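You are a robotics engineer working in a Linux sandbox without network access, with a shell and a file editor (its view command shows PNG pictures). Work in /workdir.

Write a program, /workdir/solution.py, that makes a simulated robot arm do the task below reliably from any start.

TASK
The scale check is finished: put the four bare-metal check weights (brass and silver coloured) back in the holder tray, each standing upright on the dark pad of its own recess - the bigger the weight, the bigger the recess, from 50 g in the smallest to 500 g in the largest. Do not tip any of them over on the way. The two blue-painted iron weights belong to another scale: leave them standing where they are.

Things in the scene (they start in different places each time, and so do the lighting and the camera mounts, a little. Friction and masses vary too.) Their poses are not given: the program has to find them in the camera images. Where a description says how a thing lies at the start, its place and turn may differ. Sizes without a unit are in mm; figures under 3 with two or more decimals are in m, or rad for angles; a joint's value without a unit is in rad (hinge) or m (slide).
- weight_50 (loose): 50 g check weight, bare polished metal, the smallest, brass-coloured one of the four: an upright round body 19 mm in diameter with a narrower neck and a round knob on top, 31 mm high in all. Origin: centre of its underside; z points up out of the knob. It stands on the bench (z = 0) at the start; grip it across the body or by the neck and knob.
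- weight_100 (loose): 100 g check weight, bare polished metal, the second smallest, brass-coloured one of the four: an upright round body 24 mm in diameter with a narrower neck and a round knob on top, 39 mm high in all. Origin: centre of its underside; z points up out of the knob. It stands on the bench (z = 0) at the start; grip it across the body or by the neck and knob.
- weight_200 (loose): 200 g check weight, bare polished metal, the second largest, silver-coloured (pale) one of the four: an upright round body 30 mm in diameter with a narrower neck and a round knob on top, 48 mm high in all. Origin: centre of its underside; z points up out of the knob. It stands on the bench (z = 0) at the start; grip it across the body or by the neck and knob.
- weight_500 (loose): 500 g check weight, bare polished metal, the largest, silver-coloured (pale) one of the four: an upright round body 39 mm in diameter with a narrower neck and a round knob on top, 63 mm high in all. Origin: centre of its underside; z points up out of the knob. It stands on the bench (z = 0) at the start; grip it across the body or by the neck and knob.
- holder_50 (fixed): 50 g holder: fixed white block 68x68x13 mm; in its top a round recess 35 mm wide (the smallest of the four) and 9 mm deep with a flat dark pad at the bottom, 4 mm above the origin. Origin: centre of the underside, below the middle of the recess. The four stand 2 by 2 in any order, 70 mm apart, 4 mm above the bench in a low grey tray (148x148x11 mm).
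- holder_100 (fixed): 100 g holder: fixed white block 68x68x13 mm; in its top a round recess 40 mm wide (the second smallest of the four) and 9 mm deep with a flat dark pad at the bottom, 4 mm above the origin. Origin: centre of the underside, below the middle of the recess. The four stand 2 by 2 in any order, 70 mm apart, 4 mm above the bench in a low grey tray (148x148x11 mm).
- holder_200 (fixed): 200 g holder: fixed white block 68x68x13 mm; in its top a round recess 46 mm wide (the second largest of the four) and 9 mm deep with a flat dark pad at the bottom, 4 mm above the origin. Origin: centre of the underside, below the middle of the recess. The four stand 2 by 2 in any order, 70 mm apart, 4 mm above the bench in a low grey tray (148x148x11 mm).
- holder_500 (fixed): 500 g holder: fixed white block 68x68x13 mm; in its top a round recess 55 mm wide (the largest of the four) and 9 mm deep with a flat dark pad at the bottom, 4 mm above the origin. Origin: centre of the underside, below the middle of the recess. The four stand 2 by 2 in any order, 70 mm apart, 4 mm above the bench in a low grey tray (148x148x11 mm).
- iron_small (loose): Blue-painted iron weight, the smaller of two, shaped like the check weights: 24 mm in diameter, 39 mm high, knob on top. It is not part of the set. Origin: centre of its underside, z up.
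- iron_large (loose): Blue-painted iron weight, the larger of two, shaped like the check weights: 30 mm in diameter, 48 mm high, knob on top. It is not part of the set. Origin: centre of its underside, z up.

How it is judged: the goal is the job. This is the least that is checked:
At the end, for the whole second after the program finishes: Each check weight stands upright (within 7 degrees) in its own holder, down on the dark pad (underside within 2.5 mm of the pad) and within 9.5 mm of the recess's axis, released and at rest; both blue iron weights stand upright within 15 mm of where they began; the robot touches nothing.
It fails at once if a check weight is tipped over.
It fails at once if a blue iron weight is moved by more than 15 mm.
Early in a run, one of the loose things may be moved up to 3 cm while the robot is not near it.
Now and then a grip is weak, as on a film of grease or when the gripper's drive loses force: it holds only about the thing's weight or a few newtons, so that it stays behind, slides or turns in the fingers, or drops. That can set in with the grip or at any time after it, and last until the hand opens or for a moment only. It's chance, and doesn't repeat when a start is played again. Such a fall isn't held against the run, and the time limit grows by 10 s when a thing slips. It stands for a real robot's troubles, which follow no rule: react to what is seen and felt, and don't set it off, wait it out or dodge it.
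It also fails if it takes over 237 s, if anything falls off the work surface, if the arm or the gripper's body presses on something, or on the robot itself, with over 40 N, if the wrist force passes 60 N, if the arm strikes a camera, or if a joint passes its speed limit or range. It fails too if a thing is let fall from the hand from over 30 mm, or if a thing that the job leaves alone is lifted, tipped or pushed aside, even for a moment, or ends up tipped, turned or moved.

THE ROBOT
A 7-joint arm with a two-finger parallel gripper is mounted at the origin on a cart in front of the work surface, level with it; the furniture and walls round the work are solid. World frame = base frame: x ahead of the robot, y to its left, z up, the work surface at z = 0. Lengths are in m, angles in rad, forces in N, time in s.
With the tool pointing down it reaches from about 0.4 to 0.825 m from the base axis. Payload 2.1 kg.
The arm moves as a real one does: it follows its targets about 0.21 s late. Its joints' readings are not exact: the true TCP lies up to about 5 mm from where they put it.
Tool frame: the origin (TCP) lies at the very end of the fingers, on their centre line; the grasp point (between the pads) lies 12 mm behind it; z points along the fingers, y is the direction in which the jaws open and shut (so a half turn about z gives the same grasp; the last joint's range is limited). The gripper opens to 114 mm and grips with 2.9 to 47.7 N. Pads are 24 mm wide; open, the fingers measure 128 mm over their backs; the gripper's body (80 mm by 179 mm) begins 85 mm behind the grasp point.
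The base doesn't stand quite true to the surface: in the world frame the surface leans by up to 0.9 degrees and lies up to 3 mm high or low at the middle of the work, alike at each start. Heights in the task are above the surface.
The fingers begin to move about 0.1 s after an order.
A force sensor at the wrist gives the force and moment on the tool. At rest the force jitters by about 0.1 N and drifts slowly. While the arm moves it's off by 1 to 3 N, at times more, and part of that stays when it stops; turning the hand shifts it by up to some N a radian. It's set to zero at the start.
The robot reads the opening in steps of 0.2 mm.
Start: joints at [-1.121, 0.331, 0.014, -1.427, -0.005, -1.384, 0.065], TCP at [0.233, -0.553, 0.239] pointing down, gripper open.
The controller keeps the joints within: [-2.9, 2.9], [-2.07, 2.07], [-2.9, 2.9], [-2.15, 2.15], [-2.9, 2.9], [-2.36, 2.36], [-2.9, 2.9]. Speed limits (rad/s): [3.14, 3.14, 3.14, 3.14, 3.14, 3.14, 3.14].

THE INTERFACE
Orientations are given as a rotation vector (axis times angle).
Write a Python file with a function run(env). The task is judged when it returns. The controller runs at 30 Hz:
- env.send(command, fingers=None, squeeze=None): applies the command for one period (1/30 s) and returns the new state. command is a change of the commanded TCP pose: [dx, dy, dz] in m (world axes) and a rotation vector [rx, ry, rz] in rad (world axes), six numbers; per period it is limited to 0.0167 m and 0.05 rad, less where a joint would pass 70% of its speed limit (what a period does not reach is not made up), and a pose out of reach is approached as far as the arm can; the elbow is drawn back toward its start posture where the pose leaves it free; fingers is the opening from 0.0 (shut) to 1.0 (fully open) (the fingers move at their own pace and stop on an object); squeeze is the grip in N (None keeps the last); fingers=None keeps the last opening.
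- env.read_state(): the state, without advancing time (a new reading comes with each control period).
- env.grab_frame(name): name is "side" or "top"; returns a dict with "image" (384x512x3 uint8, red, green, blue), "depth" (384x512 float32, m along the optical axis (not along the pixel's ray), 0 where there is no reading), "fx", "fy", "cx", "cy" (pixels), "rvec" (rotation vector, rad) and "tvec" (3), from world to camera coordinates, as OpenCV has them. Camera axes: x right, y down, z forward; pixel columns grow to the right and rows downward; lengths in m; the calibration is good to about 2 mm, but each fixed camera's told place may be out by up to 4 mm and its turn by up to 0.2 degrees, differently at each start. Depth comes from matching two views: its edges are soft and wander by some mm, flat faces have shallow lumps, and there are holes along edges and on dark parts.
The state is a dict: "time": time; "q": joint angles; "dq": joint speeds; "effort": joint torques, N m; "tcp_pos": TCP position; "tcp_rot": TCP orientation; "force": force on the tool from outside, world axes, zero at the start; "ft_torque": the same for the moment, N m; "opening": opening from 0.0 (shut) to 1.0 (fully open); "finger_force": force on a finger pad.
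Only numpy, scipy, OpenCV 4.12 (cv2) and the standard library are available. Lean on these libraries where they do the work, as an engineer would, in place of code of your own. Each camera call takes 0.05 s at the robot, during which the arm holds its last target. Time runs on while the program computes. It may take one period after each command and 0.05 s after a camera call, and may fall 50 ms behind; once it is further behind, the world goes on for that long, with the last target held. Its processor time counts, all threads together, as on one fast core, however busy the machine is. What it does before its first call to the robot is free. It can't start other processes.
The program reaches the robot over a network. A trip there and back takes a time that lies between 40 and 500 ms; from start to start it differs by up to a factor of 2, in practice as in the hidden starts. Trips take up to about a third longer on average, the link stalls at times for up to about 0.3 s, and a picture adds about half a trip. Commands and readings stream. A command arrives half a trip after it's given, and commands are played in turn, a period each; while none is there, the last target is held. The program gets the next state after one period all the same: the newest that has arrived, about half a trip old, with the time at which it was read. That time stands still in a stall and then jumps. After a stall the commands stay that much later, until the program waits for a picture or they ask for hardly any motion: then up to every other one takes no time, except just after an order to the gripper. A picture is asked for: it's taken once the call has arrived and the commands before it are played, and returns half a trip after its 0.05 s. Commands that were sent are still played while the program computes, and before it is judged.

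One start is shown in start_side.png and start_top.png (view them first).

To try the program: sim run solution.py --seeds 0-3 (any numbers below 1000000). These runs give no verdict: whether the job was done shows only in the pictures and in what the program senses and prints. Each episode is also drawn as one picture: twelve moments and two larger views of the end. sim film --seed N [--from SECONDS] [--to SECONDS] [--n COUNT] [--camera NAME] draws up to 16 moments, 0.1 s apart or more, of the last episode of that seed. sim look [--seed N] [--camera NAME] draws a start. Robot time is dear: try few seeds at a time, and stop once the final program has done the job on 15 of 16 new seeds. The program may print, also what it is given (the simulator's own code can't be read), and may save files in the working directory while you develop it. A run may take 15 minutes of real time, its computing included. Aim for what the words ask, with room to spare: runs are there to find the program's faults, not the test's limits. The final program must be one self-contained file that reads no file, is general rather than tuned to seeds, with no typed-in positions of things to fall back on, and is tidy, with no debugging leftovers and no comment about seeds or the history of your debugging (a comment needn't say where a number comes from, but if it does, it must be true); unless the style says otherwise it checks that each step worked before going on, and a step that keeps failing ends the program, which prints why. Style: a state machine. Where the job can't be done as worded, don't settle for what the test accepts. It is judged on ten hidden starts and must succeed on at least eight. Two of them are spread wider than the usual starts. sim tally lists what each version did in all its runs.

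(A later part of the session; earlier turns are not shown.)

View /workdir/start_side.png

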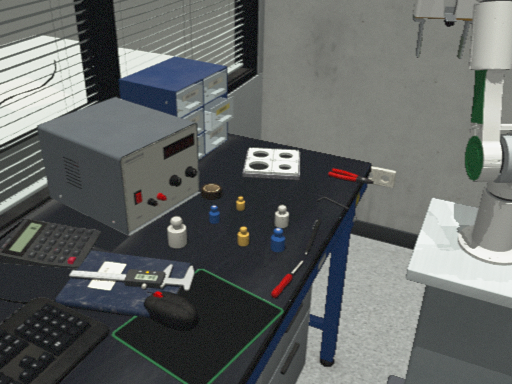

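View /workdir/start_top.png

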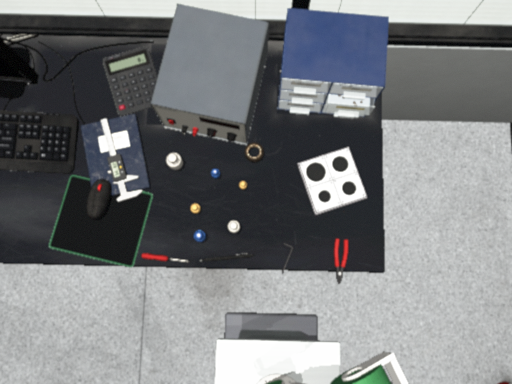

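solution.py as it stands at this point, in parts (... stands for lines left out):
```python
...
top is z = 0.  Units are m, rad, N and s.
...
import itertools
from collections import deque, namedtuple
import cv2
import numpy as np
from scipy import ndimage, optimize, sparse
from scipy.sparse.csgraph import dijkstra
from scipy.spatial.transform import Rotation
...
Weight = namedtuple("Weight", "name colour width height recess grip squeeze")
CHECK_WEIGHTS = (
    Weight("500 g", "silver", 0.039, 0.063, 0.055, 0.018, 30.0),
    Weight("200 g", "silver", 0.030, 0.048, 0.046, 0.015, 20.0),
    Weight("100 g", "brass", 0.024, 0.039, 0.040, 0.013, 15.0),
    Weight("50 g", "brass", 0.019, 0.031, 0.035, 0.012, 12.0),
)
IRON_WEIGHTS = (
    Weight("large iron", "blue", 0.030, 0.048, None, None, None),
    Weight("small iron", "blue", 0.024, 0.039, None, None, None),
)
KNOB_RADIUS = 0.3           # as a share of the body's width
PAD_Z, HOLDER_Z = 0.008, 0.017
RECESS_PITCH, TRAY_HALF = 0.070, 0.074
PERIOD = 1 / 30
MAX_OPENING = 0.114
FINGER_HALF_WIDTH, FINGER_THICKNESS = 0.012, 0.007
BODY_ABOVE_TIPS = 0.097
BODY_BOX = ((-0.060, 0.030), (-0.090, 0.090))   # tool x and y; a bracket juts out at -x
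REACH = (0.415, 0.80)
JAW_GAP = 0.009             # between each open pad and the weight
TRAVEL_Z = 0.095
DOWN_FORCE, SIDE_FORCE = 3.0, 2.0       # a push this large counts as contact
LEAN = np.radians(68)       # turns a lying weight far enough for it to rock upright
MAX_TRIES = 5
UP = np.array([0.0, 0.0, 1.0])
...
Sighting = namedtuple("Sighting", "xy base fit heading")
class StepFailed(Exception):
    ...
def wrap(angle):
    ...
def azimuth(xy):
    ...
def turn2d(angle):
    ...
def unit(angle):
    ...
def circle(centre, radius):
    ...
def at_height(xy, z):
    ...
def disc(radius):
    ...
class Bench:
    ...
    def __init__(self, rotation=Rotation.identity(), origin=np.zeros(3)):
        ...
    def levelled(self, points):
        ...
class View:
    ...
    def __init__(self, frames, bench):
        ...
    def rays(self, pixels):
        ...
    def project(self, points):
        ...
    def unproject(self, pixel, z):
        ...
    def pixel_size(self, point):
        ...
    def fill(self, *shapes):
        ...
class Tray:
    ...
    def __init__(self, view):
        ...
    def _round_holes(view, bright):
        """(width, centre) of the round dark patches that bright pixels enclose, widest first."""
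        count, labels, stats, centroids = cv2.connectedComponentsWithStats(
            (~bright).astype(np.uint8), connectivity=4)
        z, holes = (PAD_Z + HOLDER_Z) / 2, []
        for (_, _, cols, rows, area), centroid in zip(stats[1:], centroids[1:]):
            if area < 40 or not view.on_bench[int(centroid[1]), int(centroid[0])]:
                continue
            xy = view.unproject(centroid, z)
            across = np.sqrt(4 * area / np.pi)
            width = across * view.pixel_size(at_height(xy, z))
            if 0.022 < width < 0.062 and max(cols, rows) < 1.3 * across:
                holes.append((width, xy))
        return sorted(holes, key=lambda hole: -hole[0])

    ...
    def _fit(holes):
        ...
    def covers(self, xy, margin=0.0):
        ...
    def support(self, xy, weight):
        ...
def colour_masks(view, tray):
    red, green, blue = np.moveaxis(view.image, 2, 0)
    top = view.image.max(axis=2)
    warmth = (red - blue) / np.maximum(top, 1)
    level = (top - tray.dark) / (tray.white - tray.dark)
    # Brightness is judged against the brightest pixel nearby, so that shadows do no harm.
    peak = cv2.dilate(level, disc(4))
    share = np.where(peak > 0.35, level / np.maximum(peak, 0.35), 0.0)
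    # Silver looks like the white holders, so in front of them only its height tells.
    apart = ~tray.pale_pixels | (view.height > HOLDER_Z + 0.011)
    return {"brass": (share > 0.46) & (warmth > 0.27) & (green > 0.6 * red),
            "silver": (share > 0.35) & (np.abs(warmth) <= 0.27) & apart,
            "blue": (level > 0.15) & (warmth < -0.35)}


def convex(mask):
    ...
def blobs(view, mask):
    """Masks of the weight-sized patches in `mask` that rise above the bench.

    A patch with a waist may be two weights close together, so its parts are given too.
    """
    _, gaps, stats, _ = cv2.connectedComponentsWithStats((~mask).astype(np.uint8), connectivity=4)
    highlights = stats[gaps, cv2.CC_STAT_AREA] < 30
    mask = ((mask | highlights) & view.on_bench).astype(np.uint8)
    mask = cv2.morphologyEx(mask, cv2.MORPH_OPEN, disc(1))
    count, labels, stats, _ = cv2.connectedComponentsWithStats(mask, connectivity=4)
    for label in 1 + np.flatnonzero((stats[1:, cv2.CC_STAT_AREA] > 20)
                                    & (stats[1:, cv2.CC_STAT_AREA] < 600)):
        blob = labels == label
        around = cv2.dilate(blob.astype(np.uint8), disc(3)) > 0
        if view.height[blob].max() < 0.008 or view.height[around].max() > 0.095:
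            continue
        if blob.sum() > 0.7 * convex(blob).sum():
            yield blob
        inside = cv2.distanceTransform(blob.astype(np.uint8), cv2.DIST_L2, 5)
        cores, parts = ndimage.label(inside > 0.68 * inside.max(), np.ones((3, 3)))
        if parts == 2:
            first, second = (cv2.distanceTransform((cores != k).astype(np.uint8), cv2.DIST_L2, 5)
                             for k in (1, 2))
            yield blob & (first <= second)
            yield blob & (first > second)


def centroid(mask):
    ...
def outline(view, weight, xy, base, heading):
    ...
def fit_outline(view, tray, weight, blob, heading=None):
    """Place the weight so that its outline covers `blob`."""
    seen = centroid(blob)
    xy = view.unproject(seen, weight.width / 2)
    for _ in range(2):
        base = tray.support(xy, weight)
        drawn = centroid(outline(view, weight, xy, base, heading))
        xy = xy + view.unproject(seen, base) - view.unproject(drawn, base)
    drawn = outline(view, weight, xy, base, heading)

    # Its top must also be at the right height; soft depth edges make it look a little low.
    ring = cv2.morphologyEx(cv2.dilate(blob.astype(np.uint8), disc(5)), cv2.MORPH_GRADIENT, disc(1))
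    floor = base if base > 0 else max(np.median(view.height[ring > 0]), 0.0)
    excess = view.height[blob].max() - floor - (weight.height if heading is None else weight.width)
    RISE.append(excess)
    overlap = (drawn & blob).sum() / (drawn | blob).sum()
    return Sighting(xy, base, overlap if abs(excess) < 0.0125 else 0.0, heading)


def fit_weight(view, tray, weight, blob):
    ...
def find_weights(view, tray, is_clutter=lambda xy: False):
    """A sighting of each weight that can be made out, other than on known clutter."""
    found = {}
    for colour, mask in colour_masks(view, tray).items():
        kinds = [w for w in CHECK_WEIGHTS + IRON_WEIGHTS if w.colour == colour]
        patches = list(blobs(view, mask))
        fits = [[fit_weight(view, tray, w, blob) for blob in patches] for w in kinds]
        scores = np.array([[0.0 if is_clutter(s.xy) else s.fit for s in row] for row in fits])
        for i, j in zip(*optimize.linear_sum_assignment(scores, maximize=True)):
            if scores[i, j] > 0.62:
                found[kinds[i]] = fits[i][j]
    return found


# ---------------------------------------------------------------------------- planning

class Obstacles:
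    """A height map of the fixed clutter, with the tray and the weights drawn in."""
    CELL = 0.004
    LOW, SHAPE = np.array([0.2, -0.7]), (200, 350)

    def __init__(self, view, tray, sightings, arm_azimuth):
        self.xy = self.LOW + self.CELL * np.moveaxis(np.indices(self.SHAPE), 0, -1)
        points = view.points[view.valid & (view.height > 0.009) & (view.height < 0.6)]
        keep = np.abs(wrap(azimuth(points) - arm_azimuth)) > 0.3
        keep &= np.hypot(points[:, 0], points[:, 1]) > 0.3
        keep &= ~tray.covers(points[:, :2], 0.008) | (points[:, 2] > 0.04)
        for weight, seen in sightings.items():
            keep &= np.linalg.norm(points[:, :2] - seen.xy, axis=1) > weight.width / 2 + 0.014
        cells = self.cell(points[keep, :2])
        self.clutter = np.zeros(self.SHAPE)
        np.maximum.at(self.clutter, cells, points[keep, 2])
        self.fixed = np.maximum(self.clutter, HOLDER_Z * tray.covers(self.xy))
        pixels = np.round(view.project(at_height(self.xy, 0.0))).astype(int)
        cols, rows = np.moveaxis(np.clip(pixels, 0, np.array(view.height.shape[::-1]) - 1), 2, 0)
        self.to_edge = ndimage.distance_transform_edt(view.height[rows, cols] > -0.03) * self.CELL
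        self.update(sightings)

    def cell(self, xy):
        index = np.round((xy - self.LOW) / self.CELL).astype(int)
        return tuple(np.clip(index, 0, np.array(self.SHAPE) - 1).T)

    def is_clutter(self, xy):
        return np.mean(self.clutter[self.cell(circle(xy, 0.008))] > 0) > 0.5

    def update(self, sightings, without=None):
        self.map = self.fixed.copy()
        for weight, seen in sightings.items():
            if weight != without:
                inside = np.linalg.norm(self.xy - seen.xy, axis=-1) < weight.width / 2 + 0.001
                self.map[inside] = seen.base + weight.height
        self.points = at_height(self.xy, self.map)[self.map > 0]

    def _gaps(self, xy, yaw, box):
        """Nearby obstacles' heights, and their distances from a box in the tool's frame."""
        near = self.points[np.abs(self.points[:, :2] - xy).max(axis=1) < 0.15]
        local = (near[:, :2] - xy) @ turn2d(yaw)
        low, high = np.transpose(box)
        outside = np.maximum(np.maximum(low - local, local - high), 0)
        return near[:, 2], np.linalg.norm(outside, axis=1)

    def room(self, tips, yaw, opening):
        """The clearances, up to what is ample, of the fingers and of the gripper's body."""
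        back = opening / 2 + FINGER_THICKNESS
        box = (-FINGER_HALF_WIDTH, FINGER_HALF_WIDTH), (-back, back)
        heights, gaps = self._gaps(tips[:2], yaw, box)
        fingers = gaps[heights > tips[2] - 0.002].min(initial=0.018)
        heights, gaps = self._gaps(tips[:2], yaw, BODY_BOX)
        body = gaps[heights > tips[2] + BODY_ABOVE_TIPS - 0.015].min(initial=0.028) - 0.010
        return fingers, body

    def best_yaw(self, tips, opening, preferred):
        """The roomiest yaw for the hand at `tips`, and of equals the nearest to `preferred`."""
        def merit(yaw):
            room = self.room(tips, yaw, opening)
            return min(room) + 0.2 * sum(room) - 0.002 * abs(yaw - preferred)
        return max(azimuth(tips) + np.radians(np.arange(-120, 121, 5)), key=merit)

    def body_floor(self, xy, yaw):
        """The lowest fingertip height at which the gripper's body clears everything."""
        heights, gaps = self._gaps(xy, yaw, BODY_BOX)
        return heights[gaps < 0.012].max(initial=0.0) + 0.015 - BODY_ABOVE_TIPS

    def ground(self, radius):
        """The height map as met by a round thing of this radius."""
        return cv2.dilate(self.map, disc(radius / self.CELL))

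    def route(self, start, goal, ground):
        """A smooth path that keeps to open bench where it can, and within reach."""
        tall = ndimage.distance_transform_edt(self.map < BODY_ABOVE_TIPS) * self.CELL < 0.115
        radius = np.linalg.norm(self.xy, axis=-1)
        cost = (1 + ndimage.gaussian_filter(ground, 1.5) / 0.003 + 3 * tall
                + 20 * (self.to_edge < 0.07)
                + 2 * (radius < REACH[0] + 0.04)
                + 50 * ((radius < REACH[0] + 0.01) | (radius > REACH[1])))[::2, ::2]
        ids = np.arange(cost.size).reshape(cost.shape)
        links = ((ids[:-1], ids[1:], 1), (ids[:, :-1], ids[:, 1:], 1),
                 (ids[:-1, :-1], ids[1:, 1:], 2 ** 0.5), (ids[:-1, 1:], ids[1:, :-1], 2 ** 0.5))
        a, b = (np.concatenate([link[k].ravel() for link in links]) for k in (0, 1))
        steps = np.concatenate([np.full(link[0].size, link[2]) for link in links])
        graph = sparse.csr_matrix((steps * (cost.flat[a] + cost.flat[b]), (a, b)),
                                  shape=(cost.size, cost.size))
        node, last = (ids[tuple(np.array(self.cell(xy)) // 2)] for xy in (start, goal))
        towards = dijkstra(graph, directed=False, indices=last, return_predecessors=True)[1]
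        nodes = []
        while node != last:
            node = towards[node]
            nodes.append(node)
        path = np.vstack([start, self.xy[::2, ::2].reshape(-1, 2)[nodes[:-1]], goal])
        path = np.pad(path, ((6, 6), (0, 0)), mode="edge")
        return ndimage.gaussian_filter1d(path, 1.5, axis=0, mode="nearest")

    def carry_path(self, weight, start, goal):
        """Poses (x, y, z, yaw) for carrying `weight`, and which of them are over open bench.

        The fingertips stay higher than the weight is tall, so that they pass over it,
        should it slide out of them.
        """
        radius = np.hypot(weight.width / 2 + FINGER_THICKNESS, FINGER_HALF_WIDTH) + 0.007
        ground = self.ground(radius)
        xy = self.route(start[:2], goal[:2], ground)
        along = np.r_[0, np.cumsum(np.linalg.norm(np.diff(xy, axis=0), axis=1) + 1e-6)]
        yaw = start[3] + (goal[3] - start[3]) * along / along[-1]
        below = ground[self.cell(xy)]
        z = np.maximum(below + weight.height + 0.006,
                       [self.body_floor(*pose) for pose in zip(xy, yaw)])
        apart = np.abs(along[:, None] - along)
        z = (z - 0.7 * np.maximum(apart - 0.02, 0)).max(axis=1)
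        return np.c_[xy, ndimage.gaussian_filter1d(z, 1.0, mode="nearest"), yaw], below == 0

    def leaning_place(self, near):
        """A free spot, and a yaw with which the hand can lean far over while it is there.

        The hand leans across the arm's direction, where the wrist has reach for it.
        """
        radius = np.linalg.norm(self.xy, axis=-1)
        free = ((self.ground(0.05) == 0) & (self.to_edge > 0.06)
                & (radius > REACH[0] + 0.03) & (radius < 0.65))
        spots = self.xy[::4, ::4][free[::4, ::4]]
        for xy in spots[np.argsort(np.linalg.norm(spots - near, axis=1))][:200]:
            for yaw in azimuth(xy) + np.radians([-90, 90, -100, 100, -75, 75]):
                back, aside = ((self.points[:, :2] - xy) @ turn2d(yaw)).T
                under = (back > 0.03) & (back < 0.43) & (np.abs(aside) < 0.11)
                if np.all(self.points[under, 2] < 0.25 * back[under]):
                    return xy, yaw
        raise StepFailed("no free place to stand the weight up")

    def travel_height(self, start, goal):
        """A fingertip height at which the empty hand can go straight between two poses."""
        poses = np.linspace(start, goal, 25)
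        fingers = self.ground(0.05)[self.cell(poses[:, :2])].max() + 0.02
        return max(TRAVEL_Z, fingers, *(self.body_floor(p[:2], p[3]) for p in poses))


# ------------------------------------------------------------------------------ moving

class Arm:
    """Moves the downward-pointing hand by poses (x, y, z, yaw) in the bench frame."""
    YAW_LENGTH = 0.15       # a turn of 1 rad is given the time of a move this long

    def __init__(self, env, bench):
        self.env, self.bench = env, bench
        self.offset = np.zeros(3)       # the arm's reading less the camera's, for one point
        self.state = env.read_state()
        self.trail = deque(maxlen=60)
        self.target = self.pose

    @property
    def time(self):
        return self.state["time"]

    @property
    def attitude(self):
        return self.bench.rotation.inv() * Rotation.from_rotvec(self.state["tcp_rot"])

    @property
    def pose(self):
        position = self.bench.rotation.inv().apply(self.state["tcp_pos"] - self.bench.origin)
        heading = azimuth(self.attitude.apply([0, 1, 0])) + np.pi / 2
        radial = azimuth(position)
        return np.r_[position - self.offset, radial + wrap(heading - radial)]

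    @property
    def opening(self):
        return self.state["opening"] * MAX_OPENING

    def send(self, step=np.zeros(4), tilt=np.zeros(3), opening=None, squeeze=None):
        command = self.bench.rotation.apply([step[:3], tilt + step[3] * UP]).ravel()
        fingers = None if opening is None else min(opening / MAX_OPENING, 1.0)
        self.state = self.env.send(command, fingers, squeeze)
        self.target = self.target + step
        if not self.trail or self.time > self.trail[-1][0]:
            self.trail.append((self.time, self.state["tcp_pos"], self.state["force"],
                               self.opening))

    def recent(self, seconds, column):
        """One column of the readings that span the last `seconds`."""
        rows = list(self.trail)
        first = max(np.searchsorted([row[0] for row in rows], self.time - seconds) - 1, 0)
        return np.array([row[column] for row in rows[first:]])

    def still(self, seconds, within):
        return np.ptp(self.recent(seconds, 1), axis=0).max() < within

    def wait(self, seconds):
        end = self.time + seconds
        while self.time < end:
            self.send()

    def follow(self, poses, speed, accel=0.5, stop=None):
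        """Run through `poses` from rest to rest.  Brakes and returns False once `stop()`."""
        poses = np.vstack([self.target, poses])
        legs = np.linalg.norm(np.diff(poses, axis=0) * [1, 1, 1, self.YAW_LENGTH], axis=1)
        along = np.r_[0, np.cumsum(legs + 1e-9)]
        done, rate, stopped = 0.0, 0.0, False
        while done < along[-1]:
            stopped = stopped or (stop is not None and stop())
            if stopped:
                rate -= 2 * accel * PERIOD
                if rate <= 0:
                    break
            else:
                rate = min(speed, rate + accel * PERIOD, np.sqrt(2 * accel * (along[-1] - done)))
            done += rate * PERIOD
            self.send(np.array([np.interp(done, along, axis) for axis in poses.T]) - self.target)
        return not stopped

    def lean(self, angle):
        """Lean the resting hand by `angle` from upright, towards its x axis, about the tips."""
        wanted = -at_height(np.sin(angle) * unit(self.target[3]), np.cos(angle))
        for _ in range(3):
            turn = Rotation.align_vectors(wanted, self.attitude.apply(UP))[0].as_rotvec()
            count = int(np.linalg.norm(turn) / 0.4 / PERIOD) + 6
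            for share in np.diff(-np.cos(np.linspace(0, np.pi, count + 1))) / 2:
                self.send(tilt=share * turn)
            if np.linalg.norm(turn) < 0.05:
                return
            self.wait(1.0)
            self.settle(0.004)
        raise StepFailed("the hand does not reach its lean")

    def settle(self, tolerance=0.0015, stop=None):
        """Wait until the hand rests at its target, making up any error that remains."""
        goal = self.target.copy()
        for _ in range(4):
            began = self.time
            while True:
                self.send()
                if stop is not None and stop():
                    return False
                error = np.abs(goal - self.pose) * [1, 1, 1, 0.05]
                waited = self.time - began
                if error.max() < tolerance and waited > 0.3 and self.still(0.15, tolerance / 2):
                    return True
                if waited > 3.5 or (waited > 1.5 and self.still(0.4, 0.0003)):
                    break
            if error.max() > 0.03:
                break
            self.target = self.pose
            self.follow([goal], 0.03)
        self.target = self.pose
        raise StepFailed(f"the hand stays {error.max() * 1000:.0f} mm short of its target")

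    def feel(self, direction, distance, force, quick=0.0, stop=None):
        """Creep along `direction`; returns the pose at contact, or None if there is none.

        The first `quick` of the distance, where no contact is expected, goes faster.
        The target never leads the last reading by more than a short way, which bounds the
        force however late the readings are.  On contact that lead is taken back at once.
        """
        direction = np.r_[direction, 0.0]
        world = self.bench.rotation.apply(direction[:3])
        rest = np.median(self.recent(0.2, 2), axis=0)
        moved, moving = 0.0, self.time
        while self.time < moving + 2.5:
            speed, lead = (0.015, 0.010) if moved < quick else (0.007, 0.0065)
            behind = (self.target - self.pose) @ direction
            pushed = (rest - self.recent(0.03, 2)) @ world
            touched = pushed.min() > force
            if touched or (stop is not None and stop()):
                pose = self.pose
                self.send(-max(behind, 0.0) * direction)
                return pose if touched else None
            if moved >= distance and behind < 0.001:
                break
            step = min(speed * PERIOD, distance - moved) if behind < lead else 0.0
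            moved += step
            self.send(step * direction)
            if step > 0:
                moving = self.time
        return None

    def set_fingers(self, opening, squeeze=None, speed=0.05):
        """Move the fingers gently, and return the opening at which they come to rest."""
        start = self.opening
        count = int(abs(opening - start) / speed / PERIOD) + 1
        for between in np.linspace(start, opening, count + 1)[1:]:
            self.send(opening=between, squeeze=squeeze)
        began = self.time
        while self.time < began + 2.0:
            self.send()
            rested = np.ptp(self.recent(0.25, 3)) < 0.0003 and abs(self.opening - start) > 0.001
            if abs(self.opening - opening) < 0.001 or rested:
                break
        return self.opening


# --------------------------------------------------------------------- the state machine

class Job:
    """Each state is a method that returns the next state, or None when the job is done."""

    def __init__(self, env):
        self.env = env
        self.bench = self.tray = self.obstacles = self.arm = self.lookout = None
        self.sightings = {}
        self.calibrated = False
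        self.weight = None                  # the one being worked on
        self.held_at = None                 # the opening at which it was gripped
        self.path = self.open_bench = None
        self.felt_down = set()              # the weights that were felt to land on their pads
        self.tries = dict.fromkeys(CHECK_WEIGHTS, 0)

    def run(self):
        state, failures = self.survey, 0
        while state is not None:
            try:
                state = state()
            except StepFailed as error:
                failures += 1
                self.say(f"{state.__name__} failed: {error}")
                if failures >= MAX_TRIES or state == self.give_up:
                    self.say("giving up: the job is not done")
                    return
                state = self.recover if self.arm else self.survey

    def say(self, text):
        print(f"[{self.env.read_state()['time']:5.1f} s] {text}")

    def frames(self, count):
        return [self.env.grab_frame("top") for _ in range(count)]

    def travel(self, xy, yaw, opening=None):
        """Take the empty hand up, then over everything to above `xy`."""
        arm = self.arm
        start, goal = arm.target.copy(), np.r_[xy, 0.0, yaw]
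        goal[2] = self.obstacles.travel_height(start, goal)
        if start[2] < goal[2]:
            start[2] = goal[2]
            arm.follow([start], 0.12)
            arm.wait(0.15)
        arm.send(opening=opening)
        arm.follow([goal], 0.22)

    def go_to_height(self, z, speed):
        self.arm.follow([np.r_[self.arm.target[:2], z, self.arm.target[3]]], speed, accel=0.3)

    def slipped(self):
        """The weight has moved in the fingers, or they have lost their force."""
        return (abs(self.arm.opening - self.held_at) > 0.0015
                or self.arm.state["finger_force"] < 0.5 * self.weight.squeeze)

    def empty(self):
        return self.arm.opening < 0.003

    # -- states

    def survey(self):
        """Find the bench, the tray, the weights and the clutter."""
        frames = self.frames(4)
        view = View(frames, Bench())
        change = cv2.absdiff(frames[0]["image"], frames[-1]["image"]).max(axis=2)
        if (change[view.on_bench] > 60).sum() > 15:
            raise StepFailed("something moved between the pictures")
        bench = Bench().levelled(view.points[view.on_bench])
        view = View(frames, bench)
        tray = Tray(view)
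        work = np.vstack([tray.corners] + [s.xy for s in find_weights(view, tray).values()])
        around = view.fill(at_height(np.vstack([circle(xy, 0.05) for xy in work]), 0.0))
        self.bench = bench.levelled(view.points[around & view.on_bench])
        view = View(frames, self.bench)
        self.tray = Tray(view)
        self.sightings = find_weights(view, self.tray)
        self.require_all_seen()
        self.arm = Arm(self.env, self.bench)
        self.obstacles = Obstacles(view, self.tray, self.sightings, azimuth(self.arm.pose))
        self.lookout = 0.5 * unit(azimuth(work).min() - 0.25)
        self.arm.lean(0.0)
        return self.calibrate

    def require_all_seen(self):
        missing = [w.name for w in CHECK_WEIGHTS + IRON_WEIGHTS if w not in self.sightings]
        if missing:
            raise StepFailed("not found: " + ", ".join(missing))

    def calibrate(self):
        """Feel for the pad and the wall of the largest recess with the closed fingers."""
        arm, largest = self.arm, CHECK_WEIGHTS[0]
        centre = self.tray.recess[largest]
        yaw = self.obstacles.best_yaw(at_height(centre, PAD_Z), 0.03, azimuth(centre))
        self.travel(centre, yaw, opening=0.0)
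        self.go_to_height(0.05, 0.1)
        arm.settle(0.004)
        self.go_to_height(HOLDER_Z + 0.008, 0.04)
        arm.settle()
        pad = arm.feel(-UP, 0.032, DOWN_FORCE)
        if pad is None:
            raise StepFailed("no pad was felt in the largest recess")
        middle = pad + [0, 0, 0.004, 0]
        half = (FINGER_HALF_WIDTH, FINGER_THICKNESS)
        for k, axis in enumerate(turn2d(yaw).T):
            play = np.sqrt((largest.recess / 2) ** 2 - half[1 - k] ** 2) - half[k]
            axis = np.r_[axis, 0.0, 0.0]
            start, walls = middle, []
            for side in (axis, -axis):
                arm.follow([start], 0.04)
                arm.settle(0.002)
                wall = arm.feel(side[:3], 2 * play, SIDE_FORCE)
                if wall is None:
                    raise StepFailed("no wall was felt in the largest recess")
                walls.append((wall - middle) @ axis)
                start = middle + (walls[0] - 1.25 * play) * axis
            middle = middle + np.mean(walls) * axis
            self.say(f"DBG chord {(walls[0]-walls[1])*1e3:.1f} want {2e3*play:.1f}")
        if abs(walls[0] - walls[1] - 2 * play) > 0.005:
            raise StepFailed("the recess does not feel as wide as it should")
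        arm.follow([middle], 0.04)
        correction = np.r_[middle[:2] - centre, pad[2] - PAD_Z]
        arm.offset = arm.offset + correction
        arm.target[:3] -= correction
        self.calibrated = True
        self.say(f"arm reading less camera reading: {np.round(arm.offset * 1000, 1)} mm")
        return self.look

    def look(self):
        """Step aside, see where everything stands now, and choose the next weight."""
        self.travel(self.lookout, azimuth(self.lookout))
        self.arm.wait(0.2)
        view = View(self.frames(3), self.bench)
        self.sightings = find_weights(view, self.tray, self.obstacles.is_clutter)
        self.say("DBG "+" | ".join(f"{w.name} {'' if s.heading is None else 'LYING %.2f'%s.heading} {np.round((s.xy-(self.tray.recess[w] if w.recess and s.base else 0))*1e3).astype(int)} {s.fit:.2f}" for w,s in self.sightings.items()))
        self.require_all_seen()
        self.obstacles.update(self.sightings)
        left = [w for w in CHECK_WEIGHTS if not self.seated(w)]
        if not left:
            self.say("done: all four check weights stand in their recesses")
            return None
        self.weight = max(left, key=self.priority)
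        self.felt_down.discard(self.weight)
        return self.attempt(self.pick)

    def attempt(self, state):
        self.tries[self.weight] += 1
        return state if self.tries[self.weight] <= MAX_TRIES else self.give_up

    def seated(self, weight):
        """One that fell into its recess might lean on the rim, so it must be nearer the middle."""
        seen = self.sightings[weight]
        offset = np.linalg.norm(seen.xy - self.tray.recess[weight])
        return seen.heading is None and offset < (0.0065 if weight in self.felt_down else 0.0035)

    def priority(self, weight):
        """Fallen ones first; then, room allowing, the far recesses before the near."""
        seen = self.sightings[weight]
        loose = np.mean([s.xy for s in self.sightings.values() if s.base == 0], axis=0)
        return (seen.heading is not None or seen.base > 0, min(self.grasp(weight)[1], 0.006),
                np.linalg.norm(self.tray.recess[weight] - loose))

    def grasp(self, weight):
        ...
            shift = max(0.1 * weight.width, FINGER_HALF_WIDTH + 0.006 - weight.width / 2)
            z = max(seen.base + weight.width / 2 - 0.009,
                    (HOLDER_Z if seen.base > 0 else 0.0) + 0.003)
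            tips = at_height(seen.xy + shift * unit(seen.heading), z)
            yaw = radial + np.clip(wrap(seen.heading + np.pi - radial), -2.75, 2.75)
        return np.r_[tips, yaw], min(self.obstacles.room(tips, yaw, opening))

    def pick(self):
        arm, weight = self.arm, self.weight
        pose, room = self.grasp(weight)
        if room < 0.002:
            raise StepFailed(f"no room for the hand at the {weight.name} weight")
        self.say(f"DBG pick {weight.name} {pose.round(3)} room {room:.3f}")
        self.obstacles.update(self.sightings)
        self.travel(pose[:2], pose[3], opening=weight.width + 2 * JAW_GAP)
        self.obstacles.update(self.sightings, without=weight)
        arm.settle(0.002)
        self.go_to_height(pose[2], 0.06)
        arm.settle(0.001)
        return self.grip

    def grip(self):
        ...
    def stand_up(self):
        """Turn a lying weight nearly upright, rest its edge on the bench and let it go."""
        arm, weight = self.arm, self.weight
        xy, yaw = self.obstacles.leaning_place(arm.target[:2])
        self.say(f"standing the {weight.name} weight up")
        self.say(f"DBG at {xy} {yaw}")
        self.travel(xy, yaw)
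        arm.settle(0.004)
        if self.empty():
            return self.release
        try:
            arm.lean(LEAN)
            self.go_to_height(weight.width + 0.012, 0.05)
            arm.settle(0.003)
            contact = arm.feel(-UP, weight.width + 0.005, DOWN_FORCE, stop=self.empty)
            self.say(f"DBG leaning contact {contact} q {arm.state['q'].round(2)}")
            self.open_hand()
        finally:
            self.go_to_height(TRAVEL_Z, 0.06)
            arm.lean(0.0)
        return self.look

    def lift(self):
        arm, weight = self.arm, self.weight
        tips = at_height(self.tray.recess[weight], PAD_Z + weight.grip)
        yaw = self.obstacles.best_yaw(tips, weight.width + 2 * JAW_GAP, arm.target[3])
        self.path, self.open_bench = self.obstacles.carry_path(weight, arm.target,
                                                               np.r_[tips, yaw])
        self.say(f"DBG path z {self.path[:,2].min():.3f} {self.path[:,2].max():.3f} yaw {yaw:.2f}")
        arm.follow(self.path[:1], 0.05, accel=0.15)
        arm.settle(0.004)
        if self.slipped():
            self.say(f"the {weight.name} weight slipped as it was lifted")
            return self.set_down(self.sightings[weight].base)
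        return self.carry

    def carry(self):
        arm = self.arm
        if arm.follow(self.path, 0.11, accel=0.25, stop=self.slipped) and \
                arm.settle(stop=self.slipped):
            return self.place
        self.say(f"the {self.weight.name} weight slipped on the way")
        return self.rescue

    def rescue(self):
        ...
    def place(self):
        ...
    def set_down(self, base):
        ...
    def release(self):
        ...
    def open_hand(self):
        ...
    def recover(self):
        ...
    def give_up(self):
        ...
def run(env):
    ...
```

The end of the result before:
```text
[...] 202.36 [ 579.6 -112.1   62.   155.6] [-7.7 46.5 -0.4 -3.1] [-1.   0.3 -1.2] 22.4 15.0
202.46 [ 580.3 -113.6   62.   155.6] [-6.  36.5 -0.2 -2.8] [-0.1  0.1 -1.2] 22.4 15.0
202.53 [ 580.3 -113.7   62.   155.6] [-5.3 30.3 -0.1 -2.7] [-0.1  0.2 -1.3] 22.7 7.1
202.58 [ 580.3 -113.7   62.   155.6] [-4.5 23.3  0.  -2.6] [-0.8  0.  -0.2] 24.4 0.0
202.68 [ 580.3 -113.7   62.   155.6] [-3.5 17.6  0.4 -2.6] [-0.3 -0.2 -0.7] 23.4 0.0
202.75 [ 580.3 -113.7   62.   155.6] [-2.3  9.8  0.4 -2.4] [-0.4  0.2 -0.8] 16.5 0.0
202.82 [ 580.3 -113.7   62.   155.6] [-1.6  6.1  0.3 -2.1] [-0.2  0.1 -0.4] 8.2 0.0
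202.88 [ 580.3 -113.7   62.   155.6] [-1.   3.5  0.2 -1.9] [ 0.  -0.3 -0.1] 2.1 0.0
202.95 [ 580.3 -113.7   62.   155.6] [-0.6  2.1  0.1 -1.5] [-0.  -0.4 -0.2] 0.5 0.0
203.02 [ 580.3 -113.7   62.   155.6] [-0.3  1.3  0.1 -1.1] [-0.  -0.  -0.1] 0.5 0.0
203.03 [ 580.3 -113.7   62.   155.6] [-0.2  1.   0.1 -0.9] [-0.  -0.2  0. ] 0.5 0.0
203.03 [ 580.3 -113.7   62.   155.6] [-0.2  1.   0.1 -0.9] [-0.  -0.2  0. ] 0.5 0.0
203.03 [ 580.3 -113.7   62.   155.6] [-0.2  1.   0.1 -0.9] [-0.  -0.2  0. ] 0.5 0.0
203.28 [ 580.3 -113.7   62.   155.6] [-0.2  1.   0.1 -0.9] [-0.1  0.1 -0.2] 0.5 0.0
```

```bash
cd /workdir; python3 - <<'E'
s=open('solution.py').read()
s=''.join(l for l in s.splitlines(True) if 'DBG' not in l and 'RISE' not in l)
def rep(a,b):
    global s
    assert s.count(a)==1,a
    s=s.replace(a,b)
rep("(share > 0.46)","(share > 0.42)")
rep("    # Its top must also be at the right height; soft depth edges make it look a little low.\n","    # Its top must also be at the right height.  Soft depth edges make it look too low, the\n    # smallest weight's most of all.\n")
rep("    return Sighting(xy, base, overlap if abs(excess) < 0.0125 else 0.0, heading)","    shortfall = 0.016 if weight.width < 0.02 else 0.0125\n    return Sighting(xy, base, overlap if -shortfall < excess < 0.0125 else 0.0, heading)")
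rep("min(initial=0.028) - 0.010","min(initial=0.028) - 0.006")
rep("contact = arm.feel(-UP, weight.width + 0.005, DOWN_FORCE, stop=self.empty)","arm.feel(-UP, weight.width + 0.005, DOWN_FORCE, stop=self.empty)")
rep('''            self.say("done: all four check weights stand in their recesses")
''','''            self.say("done; mm from the recesses' middles: " + ", ".join(
                f"{w.name} {self.off_centre(w) * 1000:.1f}" for w in CHECK_WEIGHTS))
''')
rep('''    def seated(self, weight):''','''    def off_centre(self, weight):
        return np.linalg.norm(self.sightings[weight].xy - self.tray.recess[weight])

    def seated(self, weight):''')
rep('''        seen = self.sightings[weight]
        offset = np.linalg.norm(seen.xy - self.tray.recess[weight])
        return seen.heading is None and offset < (0.0065 if weight in self.felt_down else 0.0035)
''','''        allowed = 0.0065 if weight in self.felt_down else 0.0035
        return self.sightings[weight].heading is None and self.off_centre(weight) < allowed
''')
rep("        if abs(walls[0] - walls[1] - 2 * play)","        # The second chord runs through the middle, so its length is known.\n        if abs(walls[0] - walls[1] - 2 * play)")
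rep("        count, labels, stats, centroids =","        _, _, stats, centroids =")
rep("    count, labels, stats, _ =","    _, labels, stats, _ =")
# keep helpers apart from the states
def cut(name,nxt):
    global s
    i=s.index(f"    def {name}("); j=s.index(f"    def {nxt}(",i); t=s[i:j]; s=s[:i]+s[j:]; return t
h=cut('require_all_seen','calibrate')+cut('attempt','pick')+cut('open_hand','recover')
rep("    # -- states\n",h+"    # -- states\n")
rep("    def say(self","    # -- helpers\n\n    def say(self")
rep("    def pick(self):\n",'    def pick(self):\n        """Bring the open fingers down on either side of the weight."""\n')
rep("    def lift(self):\n",'    def lift(self):\n        """Plan the carry, rise to its start and check that the weight came along."""\n')
rep("    def carry(self):\n",'    def carry(self):\n        """Follow the route to above the recess, watching the grip."""\n')
rep("        return self.attempt(self.pick)\n","        self.say(f\"fetching the {self.weight.name} weight\")\n        return self.attempt(self.pick)\n")
open('solution.py','w').write(s)
E
sed -n '/^# -* moving/,$p' solution.py; awk 'length>100' solution.py; python3 -m pyflakes solution.py; python3 off.py >/dev/null 2>&1; grep -n "^class StepFailed" -B4 solution.py
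```

```text
# ------------------------------------------------------------------------------ moving

class Arm:
    """Moves the downward-pointing hand by poses (x, y, z, yaw) in the bench frame."""
    YAW_LENGTH = 0.15       # a turn of 1 rad is given the time of a move this long

    def __init__(self, env, bench):
        self.env, self.bench = env, bench
        self.offset = np.zeros(3)       # the arm's reading less the camera's, for one point
        self.state = env.read_state()
        self.trail = deque(maxlen=60)
        self.target = self.pose

    @property
    def time(self):
        return self.state["time"]

    @property
    def attitude(self):
        return self.bench.rotation.inv() * Rotation.from_rotvec(self.state["tcp_rot"])

    @property
    def pose(self):
        position = self.bench.rotation.inv().apply(self.state["tcp_pos"] - self.bench.origin)
        heading = azimuth(self.attitude.apply([0, 1, 0])) + np.pi / 2
        radial = azimuth(position)
        return np.r_[position - self.offset, radial + wrap(heading - radial)]

    @property
    def opening(self):
        return self.state["opening"] * MAX_OPENING

    def send(self, step=np.zeros(4), tilt=np.zeros(3), opening=None, squeeze=None):
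        command = self.bench.rotation.apply([step[:3], tilt + step[3] * UP]).ravel()
        fingers = None if opening is None else min(opening / MAX_OPENING, 1.0)
        self.state = self.env.send(command, fingers, squeeze)
        self.target = self.target + step
        if not self.trail or self.time > self.trail[-1][0]:
            self.trail.append((self.time, self.state["tcp_pos"], self.state["force"],
                               self.opening))

    def recent(self, seconds, column):
        """One column of the readings that span the last `seconds`."""
        rows = list(self.trail)
        first = max(np.searchsorted([row[0] for row in rows], self.time - seconds) - 1, 0)
        return np.array([row[column] for row in rows[first:]])

    def still(self, seconds, within):
        return np.ptp(self.recent(seconds, 1), axis=0).max() < within

    def wait(self, seconds):
        end = self.time + seconds
        while self.time < end:
            self.send()

    def follow(self, poses, speed, accel=0.5, stop=None):
        """Run through `poses` from rest to rest.  Brakes and returns False once `stop()`."""
        poses = np.vstack([self.target, poses])
        legs = np.linalg.norm(np.diff(poses, axis=0) * [1, 1, 1, self.YAW_LENGTH], axis=1)
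        along = np.r_[0, np.cumsum(legs + 1e-9)]
        done, rate, stopped = 0.0, 0.0, False
        while done < along[-1]:
            stopped = stopped or (stop is not None and stop())
            if stopped:
                rate -= 2 * accel * PERIOD
                if rate <= 0:
                    break
            else:
                rate = min(speed, rate + accel * PERIOD, np.sqrt(2 * accel * (along[-1] - done)))
            done += rate * PERIOD
            self.send(np.array([np.interp(done, along, axis) for axis in poses.T]) - self.target)
        return not stopped

    def lean(self, angle):
        """Lean the resting hand by `angle` from upright, towards its x axis, about the tips."""
        wanted = -at_height(np.sin(angle) * unit(self.target[3]), np.cos(angle))
        for _ in range(3):
            turn = Rotation.align_vectors(wanted, self.attitude.apply(UP))[0].as_rotvec()
            count = int(np.linalg.norm(turn) / 0.4 / PERIOD) + 6
            for share in np.diff(-np.cos(np.linspace(0, np.pi, count + 1))) / 2:
                self.send(tilt=share * turn)
            if np.linalg.norm(turn) < 0.05:
                return
            self.wait(1.0)
            self.settle(0.004)
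        raise StepFailed("the hand does not reach its lean")

    def settle(self, tolerance=0.0015, stop=None):
        """Wait until the hand rests at its target, making up any error that remains."""
        goal = self.target.copy()
        for _ in range(4):
            began = self.time
            while True:
                self.send()
                if stop is not None and stop():
                    return False
                error = np.abs(goal - self.pose) * [1, 1, 1, 0.05]
                waited = self.time - began
                if error.max() < tolerance and waited > 0.3 and self.still(0.15, tolerance / 2):
                    return True
                if waited > 3.5 or (waited > 1.5 and self.still(0.4, 0.0003)):
                    break
            if error.max() > 0.03:
                break
            self.target = self.pose
            self.follow([goal], 0.03)
        self.target = self.pose
        raise StepFailed(f"the hand stays {error.max() * 1000:.0f} mm short of its target")

    def feel(self, direction, distance, force, quick=0.0, stop=None):
        """Creep along `direction`; returns the pose at contact, or None if there is none.

        The first `quick` of the distance, where no contact is expected, goes faster.
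        The target never leads the last reading by more than a short way, which bounds the
        force however late the readings are.  On contact that lead is taken back at once.
        """
        direction = np.r_[direction, 0.0]
        world = self.bench.rotation.apply(direction[:3])
        rest = np.median(self.recent(0.2, 2), axis=0)
        moved, moving = 0.0, self.time
        while self.time < moving + 2.5:
            speed, lead = (0.015, 0.010) if moved < quick else (0.007, 0.0065)
            behind = (self.target - self.pose) @ direction
            pushed = (rest - self.recent(0.03, 2)) @ world
            touched = pushed.min() > force
            if touched or (stop is not None and stop()):
                pose = self.pose
                self.send(-max(behind, 0.0) * direction)
                return pose if touched else None
            if moved >= distance and behind < 0.001:
                break
            step = min(speed * PERIOD, distance - moved) if behind < lead else 0.0
            moved += step
            self.send(step * direction)
            if step > 0:
                moving = self.time
        return None

    def set_fingers(self, opening, squeeze=None, speed=0.05):
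        """Move the fingers gently, and return the opening at which they come to rest."""
        start = self.opening
        count = int(abs(opening - start) / speed / PERIOD) + 1
        for between in np.linspace(start, opening, count + 1)[1:]:
            self.send(opening=between, squeeze=squeeze)
        began = self.time
        while self.time < began + 2.0:
            self.send()
            rested = np.ptp(self.recent(0.25, 3)) < 0.0003 and abs(self.opening - start) > 0.001
            if abs(self.opening - opening) < 0.001 or rested:
                break
        return self.opening


# --------------------------------------------------------------------- the state machine

class Job:
    """Each state is a method that returns the next state, or None when the job is done."""

    def __init__(self, env):
        self.env = env
        self.bench = self.tray = self.obstacles = self.arm = self.lookout = None
        self.sightings = {}
        self.calibrated = False
        self.weight = None                  # the one being worked on
        self.held_at = None                 # the opening at which it was gripped
        self.path = self.open_bench = None
        self.felt_down = set()              # the weights that were felt to land on their pads
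        self.tries = dict.fromkeys(CHECK_WEIGHTS, 0)

    def run(self):
        state, failures = self.survey, 0
        while state is not None:
            try:
                state = state()
            except StepFailed as error:
                failures += 1
                self.say(f"{state.__name__} failed: {error}")
                if failures >= MAX_TRIES or state == self.give_up:
                    self.say("giving up: the job is not done")
                    return
                state = self.recover if self.arm else self.survey

    # -- helpers

    def say(self, text):
        print(f"[{self.env.read_state()['time']:5.1f} s] {text}")

    def frames(self, count):
        return [self.env.grab_frame("top") for _ in range(count)]

    def travel(self, xy, yaw, opening=None):
        """Take the empty hand up, then over everything to above `xy`."""
        arm = self.arm
        start, goal = arm.target.copy(), np.r_[xy, 0.0, yaw]
        goal[2] = self.obstacles.travel_height(start, goal)
        if start[2] < goal[2]:
            start[2] = goal[2]
            arm.follow([start], 0.12)
            arm.wait(0.15)
        arm.send(opening=opening)
        arm.follow([goal], 0.22)

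    def go_to_height(self, z, speed):
        self.arm.follow([np.r_[self.arm.target[:2], z, self.arm.target[3]]], speed, accel=0.3)

    def slipped(self):
        """The weight has moved in the fingers, or they have lost their force."""
        return (abs(self.arm.opening - self.held_at) > 0.0015
                or self.arm.state["finger_force"] < 0.5 * self.weight.squeeze)

    def empty(self):
        return self.arm.opening < 0.003

    def require_all_seen(self):
        missing = [w.name for w in CHECK_WEIGHTS + IRON_WEIGHTS if w not in self.sightings]
        if missing:
            raise StepFailed("not found: " + ", ".join(missing))

    def attempt(self, state):
        self.tries[self.weight] += 1
        return state if self.tries[self.weight] <= MAX_TRIES else self.give_up

    def off_centre(self, weight):
        return np.linalg.norm(self.sightings[weight].xy - self.tray.recess[weight])

    def seated(self, weight):
        """One that fell into its recess might lean on the rim, so it must be nearer the middle."""
        allowed = 0.0065 if weight in self.felt_down else 0.0035
        return self.sightings[weight].heading is None and self.off_centre(weight) < allowed

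    def priority(self, weight):
        """Fallen ones first; then, room allowing, the far recesses before the near."""
        seen = self.sightings[weight]
        loose = np.mean([s.xy for s in self.sightings.values() if s.base == 0], axis=0)
        return (seen.heading is not None or seen.base > 0, min(self.grasp(weight)[1], 0.006),
                np.linalg.norm(self.tray.recess[weight] - loose))

    def grasp(self, weight):
        """The pose for gripping `weight`, and the clearance it leaves."""
        seen, opening = self.sightings[weight], weight.width + 2 * JAW_GAP
        self.obstacles.update(self.sightings, without=weight)
        radial = azimuth(seen.xy)
        if seen.heading is None:
            tips = at_height(seen.xy, seen.base + weight.grip)
            between = (radial + azimuth(self.tray.recess[weight])) / 2
            yaw = self.obstacles.best_yaw(tips, opening, between)
        else:
            # Towards the knob, so that the underside juts out beyond the pads.
            shift = max(0.1 * weight.width, FINGER_HALF_WIDTH + 0.006 - weight.width / 2)
            z = max(seen.base + weight.width / 2 - 0.009,
                    (HOLDER_Z if seen.base > 0 else 0.0) + 0.003)
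            tips = at_height(seen.xy + shift * unit(seen.heading), z)
            yaw = radial + np.clip(wrap(seen.heading + np.pi - radial), -2.75, 2.75)
        return np.r_[tips, yaw], min(self.obstacles.room(tips, yaw, opening))

    def open_hand(self):
        wanted = self.weight.width + 2 * JAW_GAP
        if self.arm.set_fingers(wanted) < wanted - 0.004:
            raise StepFailed("the fingers did not open")
        self.held_at = None

    # -- states

    def survey(self):
        """Find the bench, the tray, the weights and the clutter."""
        frames = self.frames(4)
        view = View(frames, Bench())
        change = cv2.absdiff(frames[0]["image"], frames[-1]["image"]).max(axis=2)
        if (change[view.on_bench] > 60).sum() > 15:
            raise StepFailed("something moved between the pictures")
        bench = Bench().levelled(view.points[view.on_bench])
        view = View(frames, bench)
        tray = Tray(view)
        work = np.vstack([tray.corners] + [s.xy for s in find_weights(view, tray).values()])
        around = view.fill(at_height(np.vstack([circle(xy, 0.05) for xy in work]), 0.0))
        self.bench = bench.levelled(view.points[around & view.on_bench])
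        view = View(frames, self.bench)
        self.tray = Tray(view)
        self.sightings = find_weights(view, self.tray)
        self.require_all_seen()
        self.arm = Arm(self.env, self.bench)
        self.obstacles = Obstacles(view, self.tray, self.sightings, azimuth(self.arm.pose))
        self.lookout = 0.5 * unit(azimuth(work).min() - 0.25)
        self.arm.lean(0.0)
        return self.calibrate

    def calibrate(self):
        """Feel for the pad and the wall of the largest recess with the closed fingers."""
        arm, largest = self.arm, CHECK_WEIGHTS[0]
        centre = self.tray.recess[largest]
        yaw = self.obstacles.best_yaw(at_height(centre, PAD_Z), 0.03, azimuth(centre))
        self.travel(centre, yaw, opening=0.0)
        self.go_to_height(0.05, 0.1)
        arm.settle(0.004)
        self.go_to_height(HOLDER_Z + 0.008, 0.04)
        arm.settle()
        pad = arm.feel(-UP, 0.032, DOWN_FORCE)
        if pad is None:
            raise StepFailed("no pad was felt in the largest recess")
        middle = pad + [0, 0, 0.004, 0]
        half = (FINGER_HALF_WIDTH, FINGER_THICKNESS)
        for k, axis in enumerate(turn2d(yaw).T):
            play = np.sqrt((largest.recess / 2) ** 2 - half[1 - k] ** 2) - half[k]
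            axis = np.r_[axis, 0.0, 0.0]
            start, walls = middle, []
            for side in (axis, -axis):
                arm.follow([start], 0.04)
                arm.settle(0.002)
                wall = arm.feel(side[:3], 2 * play, SIDE_FORCE)
                if wall is None:
                    raise StepFailed("no wall was felt in the largest recess")
                walls.append((wall - middle) @ axis)
                start = middle + (walls[0] - 1.25 * play) * axis
            middle = middle + np.mean(walls) * axis
        # The second chord runs through the middle, so its length is known.
        if abs(walls[0] - walls[1] - 2 * play) > 0.005:
            raise StepFailed("the recess does not feel as wide as it should")
        arm.follow([middle], 0.04)
        correction = np.r_[middle[:2] - centre, pad[2] - PAD_Z]
        arm.offset = arm.offset + correction
        arm.target[:3] -= correction
        self.calibrated = True
        self.say(f"arm reading less camera reading: {np.round(arm.offset * 1000, 1)} mm")
        return self.look

    def look(self):
        """Step aside, see where everything stands now, and choose the next weight."""
        self.travel(self.lookout, azimuth(self.lookout))
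        self.arm.wait(0.2)
        view = View(self.frames(3), self.bench)
        self.sightings = find_weights(view, self.tray, self.obstacles.is_clutter)
        self.require_all_seen()
        self.obstacles.update(self.sightings)
        left = [w for w in CHECK_WEIGHTS if not self.seated(w)]
        if not left:
            self.say("done; mm from the recesses' middles: " + ", ".join(
                f"{w.name} {self.off_centre(w) * 1000:.1f}" for w in CHECK_WEIGHTS))
            return None
        self.weight = max(left, key=self.priority)
        self.felt_down.discard(self.weight)
        self.say(f"fetching the {self.weight.name} weight")
        return self.attempt(self.pick)

    def pick(self):
        """Bring the open fingers down on either side of the weight."""
        arm, weight = self.arm, self.weight
        pose, room = self.grasp(weight)
        if room < 0.002:
            raise StepFailed(f"no room for the hand at the {weight.name} weight")
        self.obstacles.update(self.sightings)
        self.travel(pose[:2], pose[3], opening=weight.width + 2 * JAW_GAP)
        self.obstacles.update(self.sightings, without=weight)
        arm.settle(0.002)
        self.go_to_height(pose[2], 0.06)
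        arm.settle(0.001)
        return self.grip

    def grip(self):
        """Close on the body; a grip without force is opened and made again."""
        arm, weight = self.arm, self.weight
        self.held_at = arm.set_fingers(weight.width - 0.012, weight.squeeze)
        if abs(self.held_at - weight.width) > 0.003:
            self.say(f"the fingers did not close on the {weight.name} weight's body")
            return self.release
        if self.slipped():
            self.say(f"the grip on the {weight.name} weight is weak")
            self.open_hand()
            return self.attempt(self.grip)
        arm.send(opening=0.0)
        return self.lift if self.sightings[weight].heading is None else self.stand_up

    def stand_up(self):
        """Turn a lying weight nearly upright, rest its edge on the bench and let it go."""
        arm, weight = self.arm, self.weight
        xy, yaw = self.obstacles.leaning_place(arm.target[:2])
        self.say(f"standing the {weight.name} weight up")
        self.travel(xy, yaw)
        arm.settle(0.004)
        if self.empty():
            return self.release
        try:
            arm.lean(LEAN)
            self.go_to_height(weight.width + 0.012, 0.05)
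            arm.settle(0.003)
            arm.feel(-UP, weight.width + 0.005, DOWN_FORCE, stop=self.empty)
            self.open_hand()
        finally:
            self.go_to_height(TRAVEL_Z, 0.06)
            arm.lean(0.0)
        return self.look

    def lift(self):
        """Plan the carry, rise to its start and check that the weight came along."""
        arm, weight = self.arm, self.weight
        tips = at_height(self.tray.recess[weight], PAD_Z + weight.grip)
        yaw = self.obstacles.best_yaw(tips, weight.width + 2 * JAW_GAP, arm.target[3])
        self.path, self.open_bench = self.obstacles.carry_path(weight, arm.target,
                                                               np.r_[tips, yaw])
        arm.follow(self.path[:1], 0.05, accel=0.15)
        arm.settle(0.004)
        if self.slipped():
            self.say(f"the {weight.name} weight slipped as it was lifted")
            return self.set_down(self.sightings[weight].base)
        return self.carry

    def carry(self):
        """Follow the route to above the recess, watching the grip."""
        arm = self.arm
        if arm.follow(self.path, 0.11, accel=0.25, stop=self.slipped) and \
                arm.settle(stop=self.slipped):
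            return self.place
        self.say(f"the {self.weight.name} weight slipped on the way")
        return self.rescue

    def rescue(self):
        """The weight has fallen, or hangs by its knob and is put down at the first chance."""
        arm = self.arm
        arm.settle(0.004)
        here = np.linalg.norm(self.path - arm.target, axis=1).argmin()
        free = here + np.flatnonzero(self.open_bench[here:])
        end = free[0] if len(free) else len(self.path) - 1
        if not self.empty():
            arm.follow(self.path[here:end + 1], 0.06, accel=0.15, stop=self.empty)
            arm.settle(stop=self.empty)
        return self.set_down(0.0 if len(free) else PAD_Z)

    def place(self):
        return self.set_down(PAD_Z)

    def set_down(self, base):
        """Lower the weight until it is felt to stand on the surface at height `base`."""
        arm, weight = self.arm, self.weight
        gap = arm.target[2] - base - weight.grip
        contact = arm.feel(-UP, gap + 0.005, DOWN_FORCE, quick=gap - 0.002, stop=self.empty)
        if self.empty():
            self.say(f"the {weight.name} weight is no longer in the hand")
            self.held_at = None
            return self.look
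        if base == PAD_Z and (contact is None or contact[2] < base + weight.grip + 0.006):
            self.felt_down.add(weight)
        return self.release

    def release(self):
        self.open_hand()
        return self.look

    def recover(self):
        """After a failed step: put down what is held, then carry on from a new look."""
        if self.held_at is not None:
            return self.set_down(self.tray.support(self.arm.pose[:2], self.weight))
        return self.look if self.calibrated else self.calibrate

    def give_up(self):
        raise StepFailed(f"the {self.weight.name} weight is not seated after {MAX_TRIES} tries")


def run(env):
    Job(env).run()
53-# of model and picture.  `heading` is where the knob of a lying weight points, else None.
54-Sighting = namedtuple("Sighting", "xy base fit heading")
55-
56-
57:class StepFailed(Exception):
```

```bash
cd /workdir; python3 - <<'E'
s=open('solution.py').read()
def rep(a,b):
    global s
    assert s.count(a)==1,a
    s=s.replace(a,b)
rep('''            rested = np.ptp(self.recent(0.25, 3)) < 0.0003 and abs(self.opening - start) > 0.001
            if abs(self.opening - opening) < 0.001 or rested:
''','''            gripping = (opening < start and self.state["finger_force"] > 1.0
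                        and np.ptp(self.recent(0.25, 3)) < 0.0003)
            if gripping or abs(self.opening - opening) < 0.001:
''')
rep("Take the empty hand up,","Take the hand up,")
rep("at which the empty hand can go","at which the hand can go")
rep("The weight has fallen, or hangs by its knob and is put down at the first chance.","Put a badly held weight down at the first chance, unless it has already fallen.")
rep("""        if arm.follow(self.path, 0.11, accel=0.25, stop=self.slipped) and \\
                arm.settle(stop=self.slipped):""","""        if (arm.follow(self.path, 0.11, accel=0.25, stop=self.slipped)
                and arm.settle(stop=self.slipped)):""")
open('solution.py','w').write(s)
E
sim run solution.py --seeds 100-107 | grep -v fetching
```

```text
seed 100: ran (45.72 s, 1.07 s of it while the program computed)
  peaks (forces smoothed over 0.04 s; joint_speed as a share of its limit): {'wrist_N': 14.73, 'joint_speed': 0.1}
  printed:
    [ 32.4 s] arm reading less camera reading: [4.2 7.6 1.5] mm
    [ 36.9 s] look failed: not found: large iron, small iron
    [ 39.0 s] look failed: not found: small iron
    [ 40.7 s] look failed: not found: small iron
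    [ 42.5 s] look failed: not found: small iron
    [ 44.3 s] look failed: not found: small iron
    [ 44.3 s] giving up: the job is not done
seed 101: ran (133.67 s, 2.34 s of it while the program computed)
  peaks (forces smoothed over 0.04 s; joint_speed as a share of its limit): {'wrist_N': 15.89, 'joint_speed': 0.11}
  printed:
    [ 32.8 s] arm reading less camera reading: [1.8 1.8 0. ] mm
    [132.3 s] done; mm from the recesses' middles: 500 g 3.9, 200 g 0.5, 100 g 0.5, 50 g 0.7
seed 102: ran (121.2 s, 2.55 s of it while the program computed)
  peaks (forces smoothed over 0.04 s; joint_speed as a share of its limit): {'wrist_N': 15.59, 'joint_speed': 0.11}
  printed:
    [ 30.1 s] arm reading less camera reading: [-2.1 -1.   0.1] mm
    [119.8 s] done; mm from the recesses' middles: 500 g 1.6, 200 g 0.5, 100 g 1.2, 50 g 0.3
seed 103: ran (110.87 s, 3.44 s of it while the program computed)
  peaks (forces smoothed over 0.04 s; joint_speed as a share of its limit): {'wrist_N': 15.95, 'joint_speed': 0.12}
  printed:
    [ 29.2 s] arm reading less camera reading: [ 2.  -6.5  6.9] mm
    [102.7 s] pick failed: no room for the hand at the 50 g weight
    [104.3 s] pick failed: no room for the hand at the 50 g weight
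    [106.0 s] pick failed: no room for the hand at the 50 g weight
    [107.8 s] pick failed: no room for the hand at the 50 g weight
    [109.5 s] pick failed: no room for the hand at the 50 g weight
    [109.5 s] giving up: the job is not done
seed 104: ran (133.62 s, 2.38 s of it while the program computed)
  peaks (forces smoothed over 0.04 s; joint_speed as a share of its limit): {'wrist_N': 16.77, 'joint_speed': 0.15}
  printed:
    [ 30.9 s] arm reading less camera reading: [7.  1.3 4.7] mm
    [132.2 s] done; mm from the recesses' middles: 500 g 2.3, 200 g 1.1, 100 g 1.5, 50 g 1.8
seed 105: ran (146.3 s, 3.17 s of it while the program computed)
  peaks (forces smoothed over 0.04 s; joint_speed as a share of its limit): {'wrist_N': 15.87, 'joint_speed': 0.15}
  printed:
    [ 29.6 s] arm reading less camera reading: [ 0.1 -3.9  5.9] mm
    [144.9 s] done; mm from the recesses' middles: 500 g 3.2, 200 g 2.8, 100 g 1.5, 50 g 2.2
seed 106: ran (139.91 s, 2.49 s of it while the program computed)
  peaks (forces smoothed over 0.04 s; joint_speed as a share of its limit): {'wrist_N': 14.79, 'joint_speed': 0.13}
  printed:
    [ 33.1 s] arm reading less camera reading: [6.3 4.4 4.8] mm
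    [138.5 s] done; mm from the recesses' middles: 500 g 2.0, 200 g 2.0, 100 g 1.2, 50 g 1.0
seed 107: ran (137.07 s, 2.57 s of it while the program computed)
  peaks (forces smoothed over 0.04 s; joint_speed as a share of its limit): {'wrist_N': 16.82, 'joint_speed': 0.17}
  printed:
    [ 32.2 s] arm reading less camera reading: [1.8 3.8 0.9] mm
    [135.6 s] done; mm from the recesses' middles: 500 g 1.2, 200 g 2.2, 100 g 0.5, 50 g 1.2
seed 100 drawn, picture: /workdir/pics/film_37_100.png
seed 101 drawn, picture: /workdir/pics/film_37_101.png
seed 102 drawn, picture: /workdir/pics/film_37_102.png
seed 103 drawn, picture: /workdir/pics/film_37_103.png
seed 104 drawn, picture: /workdir/pics/film_37_104.png
seed 105 drawn, picture: /workdir/pics/film_37_105.png
seed 106 drawn, picture: /workdir/pics/film_37_106.png
seed 107 drawn, picture: /workdir/pics/film_37_107.png
8 run
```

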